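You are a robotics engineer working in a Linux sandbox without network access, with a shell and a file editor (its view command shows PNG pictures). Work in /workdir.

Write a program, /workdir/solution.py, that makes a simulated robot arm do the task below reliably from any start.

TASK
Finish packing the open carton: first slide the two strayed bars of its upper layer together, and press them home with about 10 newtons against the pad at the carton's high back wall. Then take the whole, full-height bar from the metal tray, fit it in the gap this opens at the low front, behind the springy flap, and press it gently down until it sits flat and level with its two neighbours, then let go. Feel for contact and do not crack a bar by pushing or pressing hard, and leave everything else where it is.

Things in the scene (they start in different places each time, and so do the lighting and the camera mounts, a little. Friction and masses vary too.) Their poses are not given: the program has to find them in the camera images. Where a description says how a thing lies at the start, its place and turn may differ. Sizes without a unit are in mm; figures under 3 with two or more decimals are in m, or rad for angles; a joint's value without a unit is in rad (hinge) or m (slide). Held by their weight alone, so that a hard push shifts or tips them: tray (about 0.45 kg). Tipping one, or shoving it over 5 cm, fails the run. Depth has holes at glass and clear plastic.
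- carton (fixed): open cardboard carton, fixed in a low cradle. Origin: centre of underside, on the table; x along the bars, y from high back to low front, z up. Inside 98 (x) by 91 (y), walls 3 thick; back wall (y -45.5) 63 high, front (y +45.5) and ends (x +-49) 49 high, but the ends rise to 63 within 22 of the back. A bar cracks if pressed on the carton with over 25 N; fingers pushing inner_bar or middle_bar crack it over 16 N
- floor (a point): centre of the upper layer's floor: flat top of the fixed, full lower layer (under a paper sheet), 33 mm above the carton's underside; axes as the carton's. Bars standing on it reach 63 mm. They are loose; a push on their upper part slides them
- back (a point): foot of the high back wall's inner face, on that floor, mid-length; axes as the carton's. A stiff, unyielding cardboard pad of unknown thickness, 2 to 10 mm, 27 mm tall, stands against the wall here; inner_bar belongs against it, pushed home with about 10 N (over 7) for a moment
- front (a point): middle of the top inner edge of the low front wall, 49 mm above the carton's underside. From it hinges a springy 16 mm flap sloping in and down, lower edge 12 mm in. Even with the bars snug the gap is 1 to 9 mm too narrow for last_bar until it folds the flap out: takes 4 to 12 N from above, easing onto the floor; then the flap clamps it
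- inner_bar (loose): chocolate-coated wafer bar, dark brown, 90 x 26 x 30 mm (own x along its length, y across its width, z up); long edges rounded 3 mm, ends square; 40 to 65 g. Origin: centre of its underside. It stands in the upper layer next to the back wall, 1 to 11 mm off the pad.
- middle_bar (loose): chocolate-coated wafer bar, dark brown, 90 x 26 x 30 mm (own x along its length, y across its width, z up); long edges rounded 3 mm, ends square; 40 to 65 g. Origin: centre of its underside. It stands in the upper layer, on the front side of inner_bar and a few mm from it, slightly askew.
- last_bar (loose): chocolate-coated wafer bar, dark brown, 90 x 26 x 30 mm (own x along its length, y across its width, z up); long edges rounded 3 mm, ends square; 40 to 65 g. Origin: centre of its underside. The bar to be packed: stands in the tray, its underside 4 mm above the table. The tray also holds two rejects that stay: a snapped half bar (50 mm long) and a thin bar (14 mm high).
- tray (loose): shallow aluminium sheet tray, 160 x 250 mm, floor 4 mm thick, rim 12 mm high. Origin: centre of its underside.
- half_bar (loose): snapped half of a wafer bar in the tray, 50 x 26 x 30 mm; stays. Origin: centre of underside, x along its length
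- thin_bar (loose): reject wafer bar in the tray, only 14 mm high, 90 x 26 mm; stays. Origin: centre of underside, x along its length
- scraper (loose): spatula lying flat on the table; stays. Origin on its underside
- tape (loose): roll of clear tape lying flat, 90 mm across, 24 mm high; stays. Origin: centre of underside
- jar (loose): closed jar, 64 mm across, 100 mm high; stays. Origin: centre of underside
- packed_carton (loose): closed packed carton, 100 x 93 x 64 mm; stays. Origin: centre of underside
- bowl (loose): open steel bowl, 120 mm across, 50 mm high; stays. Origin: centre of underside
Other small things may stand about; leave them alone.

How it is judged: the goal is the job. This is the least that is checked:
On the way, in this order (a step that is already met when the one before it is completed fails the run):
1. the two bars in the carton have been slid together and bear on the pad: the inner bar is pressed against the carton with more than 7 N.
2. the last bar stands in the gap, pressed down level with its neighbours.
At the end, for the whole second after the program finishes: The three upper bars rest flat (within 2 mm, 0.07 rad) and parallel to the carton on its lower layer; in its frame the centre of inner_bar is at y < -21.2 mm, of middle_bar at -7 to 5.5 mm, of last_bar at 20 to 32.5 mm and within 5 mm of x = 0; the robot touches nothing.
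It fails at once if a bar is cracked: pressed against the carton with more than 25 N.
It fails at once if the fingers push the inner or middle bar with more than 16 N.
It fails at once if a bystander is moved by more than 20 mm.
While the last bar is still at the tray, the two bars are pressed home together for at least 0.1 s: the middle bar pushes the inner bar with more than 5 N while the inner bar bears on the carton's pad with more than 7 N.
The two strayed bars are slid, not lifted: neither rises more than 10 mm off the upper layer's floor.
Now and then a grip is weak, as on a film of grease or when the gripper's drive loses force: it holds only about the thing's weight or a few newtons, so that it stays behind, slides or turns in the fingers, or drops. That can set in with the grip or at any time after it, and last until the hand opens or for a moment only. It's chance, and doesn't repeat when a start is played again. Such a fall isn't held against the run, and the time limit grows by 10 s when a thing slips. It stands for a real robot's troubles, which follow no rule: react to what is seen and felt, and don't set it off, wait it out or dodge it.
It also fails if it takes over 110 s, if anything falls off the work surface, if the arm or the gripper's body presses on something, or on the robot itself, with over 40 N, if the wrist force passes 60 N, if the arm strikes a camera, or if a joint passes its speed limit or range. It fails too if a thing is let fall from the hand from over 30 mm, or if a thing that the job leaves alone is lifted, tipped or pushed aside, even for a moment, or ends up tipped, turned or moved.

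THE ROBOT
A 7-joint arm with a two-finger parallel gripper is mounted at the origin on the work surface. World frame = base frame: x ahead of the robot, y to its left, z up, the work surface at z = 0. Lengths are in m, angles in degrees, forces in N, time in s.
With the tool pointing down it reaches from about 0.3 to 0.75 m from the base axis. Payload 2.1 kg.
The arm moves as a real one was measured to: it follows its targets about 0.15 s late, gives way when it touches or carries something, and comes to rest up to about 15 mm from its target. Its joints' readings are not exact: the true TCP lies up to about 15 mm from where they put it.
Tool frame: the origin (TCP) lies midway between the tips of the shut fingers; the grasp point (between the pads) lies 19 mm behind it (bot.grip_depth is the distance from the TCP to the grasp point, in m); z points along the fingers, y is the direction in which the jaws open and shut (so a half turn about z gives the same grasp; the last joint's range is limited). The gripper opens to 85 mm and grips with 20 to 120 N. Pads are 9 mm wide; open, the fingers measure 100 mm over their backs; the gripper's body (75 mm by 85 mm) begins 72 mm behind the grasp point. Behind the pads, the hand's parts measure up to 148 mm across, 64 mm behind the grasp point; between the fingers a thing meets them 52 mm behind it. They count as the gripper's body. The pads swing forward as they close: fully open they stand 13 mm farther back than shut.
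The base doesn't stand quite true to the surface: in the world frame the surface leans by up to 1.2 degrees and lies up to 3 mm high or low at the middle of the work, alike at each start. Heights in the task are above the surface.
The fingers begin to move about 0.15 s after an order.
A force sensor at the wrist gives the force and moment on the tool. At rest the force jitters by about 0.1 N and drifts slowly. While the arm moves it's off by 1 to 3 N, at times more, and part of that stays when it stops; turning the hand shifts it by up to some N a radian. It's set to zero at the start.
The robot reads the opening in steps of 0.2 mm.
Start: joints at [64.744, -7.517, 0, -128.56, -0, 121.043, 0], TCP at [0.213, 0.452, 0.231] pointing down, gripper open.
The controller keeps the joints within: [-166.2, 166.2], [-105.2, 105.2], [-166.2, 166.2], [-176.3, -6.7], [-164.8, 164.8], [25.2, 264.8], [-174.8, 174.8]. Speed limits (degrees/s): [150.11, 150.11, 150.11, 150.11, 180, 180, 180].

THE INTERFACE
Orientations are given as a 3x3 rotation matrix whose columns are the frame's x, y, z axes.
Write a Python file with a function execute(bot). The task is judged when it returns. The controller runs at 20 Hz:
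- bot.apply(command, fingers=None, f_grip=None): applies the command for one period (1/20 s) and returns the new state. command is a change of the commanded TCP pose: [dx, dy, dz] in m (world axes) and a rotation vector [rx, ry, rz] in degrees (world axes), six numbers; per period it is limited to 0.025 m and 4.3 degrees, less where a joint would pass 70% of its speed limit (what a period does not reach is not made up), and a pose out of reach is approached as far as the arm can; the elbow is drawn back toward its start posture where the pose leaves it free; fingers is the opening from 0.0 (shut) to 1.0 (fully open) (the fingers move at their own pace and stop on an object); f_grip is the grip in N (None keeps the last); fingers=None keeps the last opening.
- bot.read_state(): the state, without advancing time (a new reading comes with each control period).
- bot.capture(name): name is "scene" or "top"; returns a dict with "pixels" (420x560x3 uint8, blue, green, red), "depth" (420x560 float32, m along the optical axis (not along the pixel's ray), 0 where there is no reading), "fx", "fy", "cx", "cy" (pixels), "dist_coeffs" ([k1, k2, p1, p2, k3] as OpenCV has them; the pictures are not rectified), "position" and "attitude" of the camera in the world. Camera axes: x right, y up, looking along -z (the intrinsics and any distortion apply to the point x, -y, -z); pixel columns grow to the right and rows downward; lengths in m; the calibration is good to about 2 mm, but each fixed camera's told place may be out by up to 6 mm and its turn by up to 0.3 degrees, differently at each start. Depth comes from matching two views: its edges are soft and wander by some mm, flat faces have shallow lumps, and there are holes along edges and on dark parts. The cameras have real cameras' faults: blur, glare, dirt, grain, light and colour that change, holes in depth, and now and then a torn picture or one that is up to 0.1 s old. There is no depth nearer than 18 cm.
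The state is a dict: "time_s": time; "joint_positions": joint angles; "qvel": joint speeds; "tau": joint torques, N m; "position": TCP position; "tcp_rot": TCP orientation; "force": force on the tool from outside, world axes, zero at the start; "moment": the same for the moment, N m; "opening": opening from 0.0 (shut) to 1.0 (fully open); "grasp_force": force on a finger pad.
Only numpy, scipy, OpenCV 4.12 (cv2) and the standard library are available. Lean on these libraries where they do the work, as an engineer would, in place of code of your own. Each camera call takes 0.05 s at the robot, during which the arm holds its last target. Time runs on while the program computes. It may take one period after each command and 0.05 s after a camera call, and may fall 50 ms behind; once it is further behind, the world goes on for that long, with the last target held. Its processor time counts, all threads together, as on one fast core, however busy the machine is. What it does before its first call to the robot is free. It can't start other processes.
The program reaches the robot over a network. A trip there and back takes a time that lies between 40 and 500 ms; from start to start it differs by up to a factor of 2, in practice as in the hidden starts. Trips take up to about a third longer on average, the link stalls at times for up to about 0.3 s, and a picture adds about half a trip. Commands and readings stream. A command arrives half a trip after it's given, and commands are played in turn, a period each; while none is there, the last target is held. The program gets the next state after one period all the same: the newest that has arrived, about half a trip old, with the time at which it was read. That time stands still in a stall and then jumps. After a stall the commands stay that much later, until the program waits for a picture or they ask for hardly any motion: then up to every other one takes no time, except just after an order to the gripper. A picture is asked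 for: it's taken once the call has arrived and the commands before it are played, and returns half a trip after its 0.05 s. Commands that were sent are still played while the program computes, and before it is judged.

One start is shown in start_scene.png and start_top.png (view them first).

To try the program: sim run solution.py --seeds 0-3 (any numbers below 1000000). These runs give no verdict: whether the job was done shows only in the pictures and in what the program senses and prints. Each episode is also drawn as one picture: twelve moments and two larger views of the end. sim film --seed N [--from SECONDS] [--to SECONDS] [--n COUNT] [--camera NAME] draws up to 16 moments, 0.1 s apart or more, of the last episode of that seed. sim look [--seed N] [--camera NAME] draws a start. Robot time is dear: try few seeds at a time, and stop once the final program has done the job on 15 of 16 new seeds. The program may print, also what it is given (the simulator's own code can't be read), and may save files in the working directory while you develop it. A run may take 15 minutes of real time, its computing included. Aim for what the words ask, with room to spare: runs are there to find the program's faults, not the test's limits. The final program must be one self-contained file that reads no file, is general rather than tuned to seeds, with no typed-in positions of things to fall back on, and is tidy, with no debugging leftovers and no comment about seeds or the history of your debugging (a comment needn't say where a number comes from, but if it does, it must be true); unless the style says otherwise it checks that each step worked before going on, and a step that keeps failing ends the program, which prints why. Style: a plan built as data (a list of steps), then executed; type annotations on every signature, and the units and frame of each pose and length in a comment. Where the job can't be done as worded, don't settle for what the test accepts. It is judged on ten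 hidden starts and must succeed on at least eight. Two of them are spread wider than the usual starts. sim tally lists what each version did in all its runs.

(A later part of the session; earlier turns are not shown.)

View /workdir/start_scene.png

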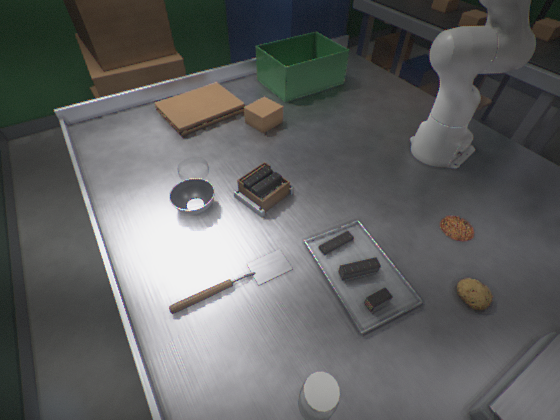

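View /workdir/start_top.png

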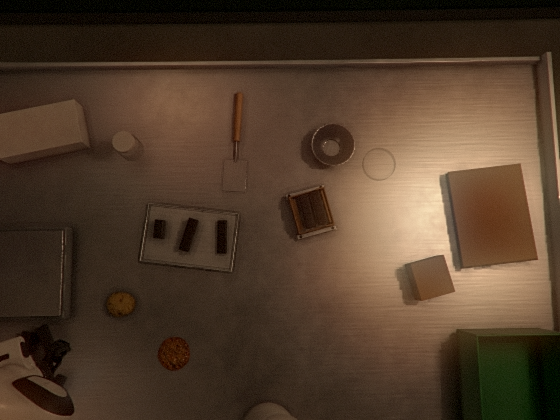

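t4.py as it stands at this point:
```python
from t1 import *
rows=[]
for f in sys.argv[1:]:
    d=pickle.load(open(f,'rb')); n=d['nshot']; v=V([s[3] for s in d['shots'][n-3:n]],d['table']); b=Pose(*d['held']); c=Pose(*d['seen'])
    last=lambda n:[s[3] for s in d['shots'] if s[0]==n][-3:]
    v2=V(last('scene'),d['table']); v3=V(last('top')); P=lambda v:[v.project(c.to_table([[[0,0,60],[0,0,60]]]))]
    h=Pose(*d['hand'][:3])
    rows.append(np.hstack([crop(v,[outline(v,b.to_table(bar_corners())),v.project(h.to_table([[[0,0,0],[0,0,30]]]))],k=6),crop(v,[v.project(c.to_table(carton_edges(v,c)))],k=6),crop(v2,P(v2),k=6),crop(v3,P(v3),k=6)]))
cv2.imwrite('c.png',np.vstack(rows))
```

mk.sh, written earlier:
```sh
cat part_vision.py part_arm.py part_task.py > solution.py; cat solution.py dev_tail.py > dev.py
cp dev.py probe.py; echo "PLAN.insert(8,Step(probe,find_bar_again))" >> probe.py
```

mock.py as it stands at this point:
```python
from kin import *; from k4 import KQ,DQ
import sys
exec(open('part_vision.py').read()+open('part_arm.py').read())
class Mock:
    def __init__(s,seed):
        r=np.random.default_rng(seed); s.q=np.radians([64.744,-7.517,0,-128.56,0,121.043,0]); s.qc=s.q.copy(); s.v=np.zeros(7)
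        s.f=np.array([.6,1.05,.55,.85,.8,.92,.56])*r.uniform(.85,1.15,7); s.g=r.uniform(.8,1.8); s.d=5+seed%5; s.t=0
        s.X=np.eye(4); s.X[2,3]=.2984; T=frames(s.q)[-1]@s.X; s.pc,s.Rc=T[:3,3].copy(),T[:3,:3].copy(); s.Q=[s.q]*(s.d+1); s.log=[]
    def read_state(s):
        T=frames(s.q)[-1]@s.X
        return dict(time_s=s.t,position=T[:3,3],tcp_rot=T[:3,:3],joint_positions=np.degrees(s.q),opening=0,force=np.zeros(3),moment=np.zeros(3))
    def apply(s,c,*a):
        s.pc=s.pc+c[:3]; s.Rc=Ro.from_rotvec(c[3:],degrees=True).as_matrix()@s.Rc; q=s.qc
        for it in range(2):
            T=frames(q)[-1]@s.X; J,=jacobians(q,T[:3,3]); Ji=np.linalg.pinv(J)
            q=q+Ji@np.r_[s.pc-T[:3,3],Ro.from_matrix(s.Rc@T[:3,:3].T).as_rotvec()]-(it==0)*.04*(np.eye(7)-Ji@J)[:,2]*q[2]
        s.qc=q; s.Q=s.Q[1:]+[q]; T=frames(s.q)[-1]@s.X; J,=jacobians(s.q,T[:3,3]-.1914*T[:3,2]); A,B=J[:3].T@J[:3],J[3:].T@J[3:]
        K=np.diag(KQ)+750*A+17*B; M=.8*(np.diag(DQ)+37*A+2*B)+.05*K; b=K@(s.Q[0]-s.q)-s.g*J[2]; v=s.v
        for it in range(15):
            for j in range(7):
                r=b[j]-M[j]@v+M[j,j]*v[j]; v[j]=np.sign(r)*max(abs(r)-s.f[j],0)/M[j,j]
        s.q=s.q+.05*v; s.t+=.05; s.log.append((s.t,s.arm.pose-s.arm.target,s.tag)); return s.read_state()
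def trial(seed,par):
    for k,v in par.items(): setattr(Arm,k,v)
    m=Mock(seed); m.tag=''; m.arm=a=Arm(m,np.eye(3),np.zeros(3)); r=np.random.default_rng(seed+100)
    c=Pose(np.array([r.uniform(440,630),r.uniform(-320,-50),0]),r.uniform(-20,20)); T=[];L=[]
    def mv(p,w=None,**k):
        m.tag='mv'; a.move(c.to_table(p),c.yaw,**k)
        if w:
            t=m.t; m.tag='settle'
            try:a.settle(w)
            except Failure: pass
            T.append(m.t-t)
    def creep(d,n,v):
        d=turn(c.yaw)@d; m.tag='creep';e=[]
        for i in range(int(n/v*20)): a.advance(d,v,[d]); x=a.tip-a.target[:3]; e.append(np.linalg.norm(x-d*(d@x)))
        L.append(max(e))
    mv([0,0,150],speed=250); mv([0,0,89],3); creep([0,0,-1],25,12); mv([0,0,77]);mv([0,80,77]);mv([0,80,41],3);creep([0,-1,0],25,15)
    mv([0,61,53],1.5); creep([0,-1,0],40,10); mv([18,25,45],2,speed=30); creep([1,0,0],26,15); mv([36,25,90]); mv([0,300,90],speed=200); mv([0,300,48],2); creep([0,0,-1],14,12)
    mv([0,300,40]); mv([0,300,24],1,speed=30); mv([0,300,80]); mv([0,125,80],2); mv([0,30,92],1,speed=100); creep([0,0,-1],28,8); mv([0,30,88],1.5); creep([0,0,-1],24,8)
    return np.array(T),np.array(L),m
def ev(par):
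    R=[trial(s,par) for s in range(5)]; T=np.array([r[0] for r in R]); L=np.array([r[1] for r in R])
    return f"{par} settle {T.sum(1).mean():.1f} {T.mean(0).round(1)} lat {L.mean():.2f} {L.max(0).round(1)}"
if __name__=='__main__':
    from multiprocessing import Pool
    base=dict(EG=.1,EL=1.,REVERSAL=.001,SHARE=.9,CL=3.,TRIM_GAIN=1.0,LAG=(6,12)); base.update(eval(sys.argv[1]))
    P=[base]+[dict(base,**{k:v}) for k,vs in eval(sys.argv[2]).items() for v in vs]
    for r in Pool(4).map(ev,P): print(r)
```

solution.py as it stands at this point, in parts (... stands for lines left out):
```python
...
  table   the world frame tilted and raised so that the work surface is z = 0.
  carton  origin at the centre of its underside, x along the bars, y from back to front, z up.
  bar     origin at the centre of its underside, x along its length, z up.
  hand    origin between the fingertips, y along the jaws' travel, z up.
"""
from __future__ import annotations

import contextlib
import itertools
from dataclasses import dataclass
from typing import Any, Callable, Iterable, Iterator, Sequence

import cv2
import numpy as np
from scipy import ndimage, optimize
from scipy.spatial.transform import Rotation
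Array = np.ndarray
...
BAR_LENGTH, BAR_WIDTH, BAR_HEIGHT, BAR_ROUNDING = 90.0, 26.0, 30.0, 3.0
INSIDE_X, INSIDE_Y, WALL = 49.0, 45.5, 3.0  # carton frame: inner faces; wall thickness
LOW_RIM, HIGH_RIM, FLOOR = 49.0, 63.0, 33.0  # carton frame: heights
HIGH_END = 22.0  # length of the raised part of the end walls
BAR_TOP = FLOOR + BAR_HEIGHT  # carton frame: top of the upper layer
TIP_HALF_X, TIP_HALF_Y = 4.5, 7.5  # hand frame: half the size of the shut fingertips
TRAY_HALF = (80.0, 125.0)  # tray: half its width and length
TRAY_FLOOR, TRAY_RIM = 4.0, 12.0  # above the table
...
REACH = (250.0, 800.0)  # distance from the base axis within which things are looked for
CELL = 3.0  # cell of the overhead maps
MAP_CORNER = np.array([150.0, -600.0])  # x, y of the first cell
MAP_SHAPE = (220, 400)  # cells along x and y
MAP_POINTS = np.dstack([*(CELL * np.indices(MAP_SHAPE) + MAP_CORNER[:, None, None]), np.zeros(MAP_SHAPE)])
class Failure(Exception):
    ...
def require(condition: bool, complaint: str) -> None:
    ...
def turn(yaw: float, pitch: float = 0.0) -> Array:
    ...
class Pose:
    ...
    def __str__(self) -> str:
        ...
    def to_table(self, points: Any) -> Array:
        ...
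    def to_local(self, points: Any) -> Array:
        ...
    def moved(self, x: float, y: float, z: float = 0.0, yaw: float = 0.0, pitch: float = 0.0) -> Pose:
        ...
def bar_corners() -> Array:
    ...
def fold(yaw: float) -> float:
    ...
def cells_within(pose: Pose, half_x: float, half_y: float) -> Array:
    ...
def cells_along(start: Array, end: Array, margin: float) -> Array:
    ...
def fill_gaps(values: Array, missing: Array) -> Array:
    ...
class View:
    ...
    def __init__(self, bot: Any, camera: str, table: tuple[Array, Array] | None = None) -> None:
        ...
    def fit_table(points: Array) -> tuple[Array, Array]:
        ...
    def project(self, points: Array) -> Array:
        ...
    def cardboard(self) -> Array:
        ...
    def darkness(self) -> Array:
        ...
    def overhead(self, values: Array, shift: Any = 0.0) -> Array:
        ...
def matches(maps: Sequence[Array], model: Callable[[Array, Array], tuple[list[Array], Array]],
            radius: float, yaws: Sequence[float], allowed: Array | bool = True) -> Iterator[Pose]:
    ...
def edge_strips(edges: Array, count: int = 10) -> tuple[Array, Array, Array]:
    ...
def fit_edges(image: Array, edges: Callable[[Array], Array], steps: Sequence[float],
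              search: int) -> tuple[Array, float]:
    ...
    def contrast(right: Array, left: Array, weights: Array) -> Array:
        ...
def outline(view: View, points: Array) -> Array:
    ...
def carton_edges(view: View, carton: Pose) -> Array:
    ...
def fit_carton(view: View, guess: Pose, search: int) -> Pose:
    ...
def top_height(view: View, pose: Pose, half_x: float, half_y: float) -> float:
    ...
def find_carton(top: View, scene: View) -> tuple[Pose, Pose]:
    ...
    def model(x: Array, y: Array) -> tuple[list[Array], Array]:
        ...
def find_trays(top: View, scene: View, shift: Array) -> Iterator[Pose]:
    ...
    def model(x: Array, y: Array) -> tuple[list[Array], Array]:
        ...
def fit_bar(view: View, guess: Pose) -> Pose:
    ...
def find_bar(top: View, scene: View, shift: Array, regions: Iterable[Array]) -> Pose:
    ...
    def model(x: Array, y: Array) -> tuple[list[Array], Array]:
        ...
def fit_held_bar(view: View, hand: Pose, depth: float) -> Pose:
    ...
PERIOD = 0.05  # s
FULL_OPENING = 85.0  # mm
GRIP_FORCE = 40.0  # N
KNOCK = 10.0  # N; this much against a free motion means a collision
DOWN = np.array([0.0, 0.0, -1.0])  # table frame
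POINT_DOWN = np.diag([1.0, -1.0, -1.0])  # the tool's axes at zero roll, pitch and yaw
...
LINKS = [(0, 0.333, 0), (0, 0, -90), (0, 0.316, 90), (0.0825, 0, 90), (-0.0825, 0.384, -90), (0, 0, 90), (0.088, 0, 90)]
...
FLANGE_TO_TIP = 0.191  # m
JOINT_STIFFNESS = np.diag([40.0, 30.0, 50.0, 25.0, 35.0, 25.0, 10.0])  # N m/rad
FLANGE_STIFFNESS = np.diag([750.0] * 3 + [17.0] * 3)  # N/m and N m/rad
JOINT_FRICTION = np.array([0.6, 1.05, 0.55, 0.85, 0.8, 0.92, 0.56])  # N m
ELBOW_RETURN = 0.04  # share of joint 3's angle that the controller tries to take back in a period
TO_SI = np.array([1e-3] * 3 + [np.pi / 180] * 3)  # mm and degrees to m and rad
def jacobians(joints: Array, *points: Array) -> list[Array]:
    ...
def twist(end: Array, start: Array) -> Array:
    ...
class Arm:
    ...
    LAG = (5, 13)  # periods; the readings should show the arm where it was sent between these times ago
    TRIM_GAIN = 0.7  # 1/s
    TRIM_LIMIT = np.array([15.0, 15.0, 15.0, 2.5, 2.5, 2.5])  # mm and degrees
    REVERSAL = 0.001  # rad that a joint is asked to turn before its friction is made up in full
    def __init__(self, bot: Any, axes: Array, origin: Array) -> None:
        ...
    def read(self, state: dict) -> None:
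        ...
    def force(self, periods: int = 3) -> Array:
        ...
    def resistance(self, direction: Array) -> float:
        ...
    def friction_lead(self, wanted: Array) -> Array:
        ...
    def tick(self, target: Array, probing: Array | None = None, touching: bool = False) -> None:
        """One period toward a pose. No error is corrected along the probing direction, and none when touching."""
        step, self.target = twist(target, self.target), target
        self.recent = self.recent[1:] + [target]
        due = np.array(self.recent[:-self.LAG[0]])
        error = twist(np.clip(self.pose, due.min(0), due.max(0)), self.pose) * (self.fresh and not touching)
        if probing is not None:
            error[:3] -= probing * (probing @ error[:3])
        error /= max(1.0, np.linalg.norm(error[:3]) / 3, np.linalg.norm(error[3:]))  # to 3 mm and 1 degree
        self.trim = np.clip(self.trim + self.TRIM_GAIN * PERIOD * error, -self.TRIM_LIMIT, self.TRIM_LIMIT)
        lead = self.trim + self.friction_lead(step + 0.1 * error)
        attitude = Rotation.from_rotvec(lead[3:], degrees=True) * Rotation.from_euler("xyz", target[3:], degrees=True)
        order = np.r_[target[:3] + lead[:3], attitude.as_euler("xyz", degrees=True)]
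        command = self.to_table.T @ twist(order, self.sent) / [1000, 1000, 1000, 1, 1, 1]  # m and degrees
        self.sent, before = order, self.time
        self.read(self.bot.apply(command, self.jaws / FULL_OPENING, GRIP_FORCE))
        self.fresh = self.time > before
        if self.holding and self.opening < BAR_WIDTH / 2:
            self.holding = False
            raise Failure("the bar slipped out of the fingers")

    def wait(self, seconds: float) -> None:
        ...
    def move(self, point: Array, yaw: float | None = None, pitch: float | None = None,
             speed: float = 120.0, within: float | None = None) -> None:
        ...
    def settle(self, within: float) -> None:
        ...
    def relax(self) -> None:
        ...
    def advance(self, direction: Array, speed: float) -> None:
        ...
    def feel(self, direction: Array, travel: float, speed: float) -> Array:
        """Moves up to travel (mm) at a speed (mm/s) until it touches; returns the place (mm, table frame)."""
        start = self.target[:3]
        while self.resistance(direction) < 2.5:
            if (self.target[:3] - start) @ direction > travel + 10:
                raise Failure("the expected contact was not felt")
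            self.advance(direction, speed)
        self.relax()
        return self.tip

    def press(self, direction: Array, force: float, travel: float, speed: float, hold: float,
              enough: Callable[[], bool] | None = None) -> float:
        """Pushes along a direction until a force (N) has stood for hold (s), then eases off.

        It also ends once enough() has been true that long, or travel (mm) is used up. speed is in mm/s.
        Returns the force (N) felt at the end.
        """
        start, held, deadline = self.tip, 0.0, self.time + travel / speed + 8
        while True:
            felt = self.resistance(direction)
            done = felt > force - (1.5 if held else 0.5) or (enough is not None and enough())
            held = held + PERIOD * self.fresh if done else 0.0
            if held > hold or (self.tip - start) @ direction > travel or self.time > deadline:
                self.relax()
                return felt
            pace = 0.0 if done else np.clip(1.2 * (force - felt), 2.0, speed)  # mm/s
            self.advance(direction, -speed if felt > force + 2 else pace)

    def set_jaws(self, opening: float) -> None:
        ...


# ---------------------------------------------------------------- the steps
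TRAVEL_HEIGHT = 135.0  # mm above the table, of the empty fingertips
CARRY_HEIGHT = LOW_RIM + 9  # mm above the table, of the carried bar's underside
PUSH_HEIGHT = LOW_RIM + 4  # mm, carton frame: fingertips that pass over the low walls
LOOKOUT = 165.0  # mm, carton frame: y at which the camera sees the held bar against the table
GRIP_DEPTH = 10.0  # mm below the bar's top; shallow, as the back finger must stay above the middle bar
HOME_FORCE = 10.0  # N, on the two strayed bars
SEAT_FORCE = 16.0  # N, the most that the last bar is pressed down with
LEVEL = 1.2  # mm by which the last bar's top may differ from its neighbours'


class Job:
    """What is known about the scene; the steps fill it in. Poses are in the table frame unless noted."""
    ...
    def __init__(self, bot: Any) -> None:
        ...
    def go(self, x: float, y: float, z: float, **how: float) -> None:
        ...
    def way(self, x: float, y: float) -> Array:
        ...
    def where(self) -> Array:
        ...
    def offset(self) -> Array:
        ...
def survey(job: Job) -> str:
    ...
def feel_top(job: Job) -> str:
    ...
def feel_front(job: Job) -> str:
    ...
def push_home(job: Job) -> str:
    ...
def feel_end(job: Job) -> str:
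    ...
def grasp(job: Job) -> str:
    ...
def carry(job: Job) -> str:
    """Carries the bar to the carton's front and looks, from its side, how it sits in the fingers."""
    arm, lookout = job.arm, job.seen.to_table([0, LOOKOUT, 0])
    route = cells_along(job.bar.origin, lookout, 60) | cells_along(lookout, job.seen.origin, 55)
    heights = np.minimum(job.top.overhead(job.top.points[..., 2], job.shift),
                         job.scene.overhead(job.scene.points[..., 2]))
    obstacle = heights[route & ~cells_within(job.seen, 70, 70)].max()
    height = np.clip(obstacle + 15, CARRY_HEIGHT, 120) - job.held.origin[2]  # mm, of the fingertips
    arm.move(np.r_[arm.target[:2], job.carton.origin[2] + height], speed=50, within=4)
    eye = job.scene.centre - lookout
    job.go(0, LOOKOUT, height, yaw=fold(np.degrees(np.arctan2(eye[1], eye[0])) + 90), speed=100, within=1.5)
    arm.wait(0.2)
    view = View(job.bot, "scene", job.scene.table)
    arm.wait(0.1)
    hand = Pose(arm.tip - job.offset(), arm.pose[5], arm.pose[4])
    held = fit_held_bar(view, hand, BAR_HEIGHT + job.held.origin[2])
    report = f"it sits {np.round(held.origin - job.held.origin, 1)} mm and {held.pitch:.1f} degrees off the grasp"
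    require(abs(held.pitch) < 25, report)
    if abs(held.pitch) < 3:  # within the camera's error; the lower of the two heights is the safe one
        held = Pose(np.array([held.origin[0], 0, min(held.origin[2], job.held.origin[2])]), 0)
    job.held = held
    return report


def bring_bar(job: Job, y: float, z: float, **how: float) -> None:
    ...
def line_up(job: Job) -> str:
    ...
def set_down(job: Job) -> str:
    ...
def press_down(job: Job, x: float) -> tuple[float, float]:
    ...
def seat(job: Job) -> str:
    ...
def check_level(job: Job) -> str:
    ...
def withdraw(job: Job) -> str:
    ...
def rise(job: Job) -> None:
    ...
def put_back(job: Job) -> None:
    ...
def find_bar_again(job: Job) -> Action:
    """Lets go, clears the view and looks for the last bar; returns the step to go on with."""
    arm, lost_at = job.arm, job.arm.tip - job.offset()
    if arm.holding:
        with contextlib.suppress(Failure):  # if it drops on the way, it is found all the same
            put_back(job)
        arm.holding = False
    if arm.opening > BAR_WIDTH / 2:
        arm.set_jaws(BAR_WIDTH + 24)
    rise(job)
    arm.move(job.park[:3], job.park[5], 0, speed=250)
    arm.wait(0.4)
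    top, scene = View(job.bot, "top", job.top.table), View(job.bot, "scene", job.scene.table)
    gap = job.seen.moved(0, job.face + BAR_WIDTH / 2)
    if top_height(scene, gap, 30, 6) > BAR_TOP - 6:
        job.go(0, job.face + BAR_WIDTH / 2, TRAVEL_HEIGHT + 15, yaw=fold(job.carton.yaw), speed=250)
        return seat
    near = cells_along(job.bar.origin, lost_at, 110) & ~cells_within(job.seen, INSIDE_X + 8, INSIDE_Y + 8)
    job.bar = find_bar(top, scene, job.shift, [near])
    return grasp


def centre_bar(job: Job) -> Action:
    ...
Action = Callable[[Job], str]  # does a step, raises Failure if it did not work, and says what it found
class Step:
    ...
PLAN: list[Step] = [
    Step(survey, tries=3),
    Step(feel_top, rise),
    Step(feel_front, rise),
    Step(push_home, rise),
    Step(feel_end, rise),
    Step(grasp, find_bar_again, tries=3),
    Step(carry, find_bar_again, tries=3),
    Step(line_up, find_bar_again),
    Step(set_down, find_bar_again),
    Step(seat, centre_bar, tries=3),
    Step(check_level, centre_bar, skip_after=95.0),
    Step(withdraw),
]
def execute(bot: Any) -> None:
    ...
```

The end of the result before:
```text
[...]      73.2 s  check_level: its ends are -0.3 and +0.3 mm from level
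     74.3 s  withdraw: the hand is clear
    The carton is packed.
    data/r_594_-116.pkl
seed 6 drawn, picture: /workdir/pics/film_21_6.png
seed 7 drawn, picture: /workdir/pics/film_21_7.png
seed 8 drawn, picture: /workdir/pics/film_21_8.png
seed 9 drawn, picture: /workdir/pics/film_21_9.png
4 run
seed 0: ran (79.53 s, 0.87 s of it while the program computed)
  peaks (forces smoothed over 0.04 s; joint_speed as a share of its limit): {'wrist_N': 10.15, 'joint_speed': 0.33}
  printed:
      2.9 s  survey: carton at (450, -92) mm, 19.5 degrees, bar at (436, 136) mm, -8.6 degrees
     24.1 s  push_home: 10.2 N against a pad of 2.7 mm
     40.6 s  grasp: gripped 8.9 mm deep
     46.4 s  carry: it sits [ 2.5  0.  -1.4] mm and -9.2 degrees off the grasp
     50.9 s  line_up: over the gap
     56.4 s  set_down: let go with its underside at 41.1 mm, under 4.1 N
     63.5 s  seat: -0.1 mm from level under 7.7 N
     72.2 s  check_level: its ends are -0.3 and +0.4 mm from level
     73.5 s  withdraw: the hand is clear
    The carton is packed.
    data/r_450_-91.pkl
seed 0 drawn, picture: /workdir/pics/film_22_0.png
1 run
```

```bash
cd /workdir; python3 t4.py data/r_506_-175.pkl data/r_450_-91.pkl data/r_660_-165.pkl data/r_594_-116.pkl
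python3 - <<'E'
s=open('part_arm.py').read()
s=s.replace('''        command = self.to_table.T @ twist(order''','''        change = twist(order, self.sent)  # kept within what the controller takes in a period
        excess = max(1.0, np.linalg.norm(change[:3]) / 22, np.linalg.norm(change[3:]) / 3.8)
        order = self.sent + (order - self.sent) / excess
        command = self.to_table.T @ twist(order''')
s=s.replace("np.clip(1.2 * (force - felt), 2.0, speed)","np.clip(1.1 * (force - felt), 2.0, speed)")
a=s.index("        start = self.target[:3]\n        while self.resistance"); b=s.index("    def press(")
s=s[:a]+'''        start, felt = self.target[:3], 0
        while felt < 4:  # periods; a jolt of the sensor does not last
            require((self.target[:3] - start) @ direction < travel + 10, "the expected contact was not felt")
            felt = felt + self.fresh if self.resistance(direction) > 2.2 else 0
            self.advance(direction, 0.0 if felt else speed)
        self.relax()
        return self.tip

'''+s[b:]
open('part_arm.py','w').write(s)
s=open('part_task.py').read()
s=s.replace("HOME_FORCE = 10.0  # N, on the two strayed bars","HOME_FORCE = 10.8  # N on the two strayed bars, of which their friction takes a little")
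s=s.replace('''    arm, lookout = job.arm, job.seen.to_table([0, LOOKOUT, 0])
''','''    arm, lookout = job.arm, job.seen.to_table([0, LOOKOUT, 0])
    lookout *= min(1.0, EASY_REACH / np.linalg.norm(lookout))
''')
s=s.replace('''    job.go(0, LOOKOUT, height, yaw=fold(np.degrees(np.arctan2(eye[1], eye[0])) + 90), speed=100, within=1.5)
''','''    broadside = fold(np.degrees(np.arctan2(eye[1], eye[0])) + 90)
    arm.move(lookout + job.offset() + [0, 0, height], broadside, speed=100, within=2)
''')
s=s.replace("GRIP_DEPTH =","EASY_REACH = 680.0  # mm from the base axis\nGRIP_DEPTH =",1)
s=s.replace('''        with contextlib.suppress(Failure):  # if it drops on the way, it is found all the same
            put_back(job)
''','''        try:
            put_back(job)
        except Failure:  # a bar that drops on the way is found all the same
            if arm.holding:
                raise
''')
s=s.replace('''    arm, lost_at = job.arm, job.arm.tip - job.offset()''','''    arm, lost_at = job.arm, job.arm.tip - job.offset()  # mm, for the scene camera''')
open('part_task.py','w').write(s)
v=open('part_vision.py').read().replace("import contextlib\n",""); open('part_vision.py','w').write(v)
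E
sh mk.sh; sim run solution.py --seeds 100-107 | grep -v -e feel_ -e line_up -e withdraw -e printed -e drawn
```

View /workdir/c.png

```text
seed 100: ran (71.76 s, 1.02 s of it while the program computed)
  peaks (forces smoothed over 0.04 s; joint_speed as a share of its limit): {'wrist_N': 10.79, 'joint_speed': 0.35}
      2.6 s  survey: carton at (535, -285) mm, 3.6 degrees, bar at (566, 140) mm, -8.0 degrees
     23.8 s  push_home: 10.6 N against a pad of 7.1 mm
     38.7 s  grasp: gripped 9.0 mm deep
     44.6 s  carry: it sits [ 2.6  0.  -1.2] mm and -0.7 degrees off the grasp
     54.0 s  set_down: let go with its underside at 41.4 mm, under 3.8 N
     60.5 s  seat: +0.0 mm from level under 6.9 N
     69.1 s  check_level: its ends are -0.2 and +0.5 mm from level
    The carton is packed.
seed 101: ran (75.02 s, 1.12 s of it while the program computed)
  peaks (forces smoothed over 0.04 s; joint_speed as a share of its limit): {'wrist_N': 10.93, 'joint_speed': 0.25}
      2.6 s  survey: carton at (546, -194) mm, -18.6 degrees, bar at (485, 173) mm, 3.5 degrees
     26.5 s  push_home: 10.5 N against a pad of 4.7 mm
     42.0 s  grasp: gripped 8.9 mm deep
     47.6 s  carry: it sits [2.9 0.  0.4] mm and 1.5 degrees off the grasp
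     57.0 s  set_down: let go with its underside at 42.4 mm, under 3.8 N
     63.6 s  seat: +0.2 mm from level under 7.3 N
     72.4 s  check_level: its ends are -0.0 and +0.7 mm from level
    The carton is packed.
seed 102: ran (71.63 s, 1.13 s of it while the program computed)
  peaks (forces smoothed over 0.04 s; joint_speed as a share of its limit): {'wrist_N': 10.72, 'joint_speed': 0.35}
      2.6 s  survey: carton at (475, -153) mm, 12.8 degrees, bar at (453, 218) mm, -5.0 degrees
     24.4 s  push_home: 10.6 N against a pad of 2.3 mm
     40.0 s  grasp: gripped 8.7 mm deep
     45.2 s  carry: it sits [2.5 0.  1.7] mm and -0.8 degrees off the grasp
     54.6 s  set_down: let go with its underside at 42.1 mm, under 3.9 N
     60.9 s  seat: -0.0 mm from level under 7.6 N
     69.0 s  check_level: its ends are -0.2 and +0.3 mm from level
    The carton is packed.
seed 103: ran (74.04 s, 1.5 s of it while the program computed)
  peaks (forces smoothed over 0.04 s; joint_speed as a share of its limit): {'wrist_N': 10.95, 'joint_speed': 0.43}
      3.0 s  survey: carton at (584, -282) mm, 14.4 degrees, bar at (595, 37) mm, -31.8 degrees
     26.5 s  push_home: 11.0 N against a pad of 1.1 mm
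     40.7 s  grasp: gripped 8.8 mm deep
     45.5 s  carry: it sits [1.8 0.  2.5] mm and -1.3 degrees off the grasp
     55.3 s  set_down: let go with its underside at 41.9 mm, under 3.8 N
     61.8 s  seat: -0.3 mm from level under 7.4 N
     71.5 s  check_level: its ends are -0.4 and +0.1 mm from level
    The carton is packed.
seed 104: ran (74.51 s, 1.65 s of it while the program computed)
  peaks (forces smoothed over 0.04 s; joint_speed as a share of its limit): {'wrist_N': 11.21, 'joint_speed': 0.43}
      3.6 s  survey: carton at (509, -189) mm, 19.8 degrees, bar at (468, 62) mm, -22.8 degrees
     25.6 s  push_home: 10.8 N against a pad of 4.0 mm
     40.9 s  grasp: gripped 8.9 mm deep
     45.8 s  carry: it sits [0.4 0.  1. ] mm and -0.1 degrees off the grasp
     55.8 s  set_down: let go with its underside at 42.4 mm, under 3.7 N
     62.6 s  seat: -0.0 mm from level under 7.1 N
     71.8 s  check_level: its ends are -0.2 and +0.4 mm from level
    The carton is packed.
seed 105: ran (71.82 s, 1.23 s of it while the program computed)
  peaks (forces smoothed over 0.04 s; joint_speed as a share of its limit): {'wrist_N': 10.74, 'joint_speed': 0.36}
      2.9 s  survey: carton at (512, -69) mm, 0.5 degrees, bar at (482, 215) mm, 6.9 degrees
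     25.3 s  push_home: 10.6 N against a pad of 3.6 mm
     39.8 s  grasp: gripped 9.1 mm deep
     45.0 s  carry: it sits [1.7 0.  0.8] mm and 0.3 degrees off the grasp
     54.2 s  set_down: let go with its underside at 42.5 mm, under 3.8 N
     60.6 s  seat: +0.1 mm from level under 6.4 N
     69.1 s  check_level: its ends are -0.2 and +0.5 mm from level
    The carton is packed.
seed 106: ran (70.06 s, 1.43 s of it while the program computed)
  peaks (forces smoothed over 0.04 s; joint_speed as a share of its limit): {'wrist_N': 10.88, 'joint_speed': 0.36}
      2.9 s  survey: carton at (469, -233) mm, 4.3 degrees, bar at (474, 94) mm, -12.8 degrees
     24.6 s  push_home: 10.7 N against a pad of 3.8 mm
     39.1 s  grasp: gripped 10.1 mm deep
     44.3 s  carry: it sits [2.2 0.  1.4] mm and 0.2 degrees off the grasp
     52.7 s  set_down: let go with its underside at 43.8 mm, under 3.7 N
     58.9 s  seat: +0.3 mm from level under 7.3 N
     67.5 s  check_level: its ends are +0.1 and +0.7 mm from level
    The carton is packed.
seed 107: ran (74.5 s, 1.38 s of it while the program computed)
  peaks (forces smoothed over 0.04 s; joint_speed as a share of its limit): {'wrist_N': 10.64, 'joint_speed': 0.25}
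      3.1 s  survey: carton at (560, -190) mm, -17.5 degrees, bar at (492, 286) mm, -13.8 degrees
     24.7 s  push_home: 10.4 N against a pad of 7.0 mm
     40.1 s  grasp: gripped 10.2 mm deep
     47.0 s  carry: it sits [1.5 0.  0.1] mm and -0.4 degrees off the grasp
     56.0 s  set_down: let go with its underside at 43.7 mm, under 3.8 N
     63.2 s  seat: +0.2 mm from level under 7.3 N
     71.8 s  check_level: its ends are +0.0 and +0.6 mm from level
    The carton is packed.
8 run
```

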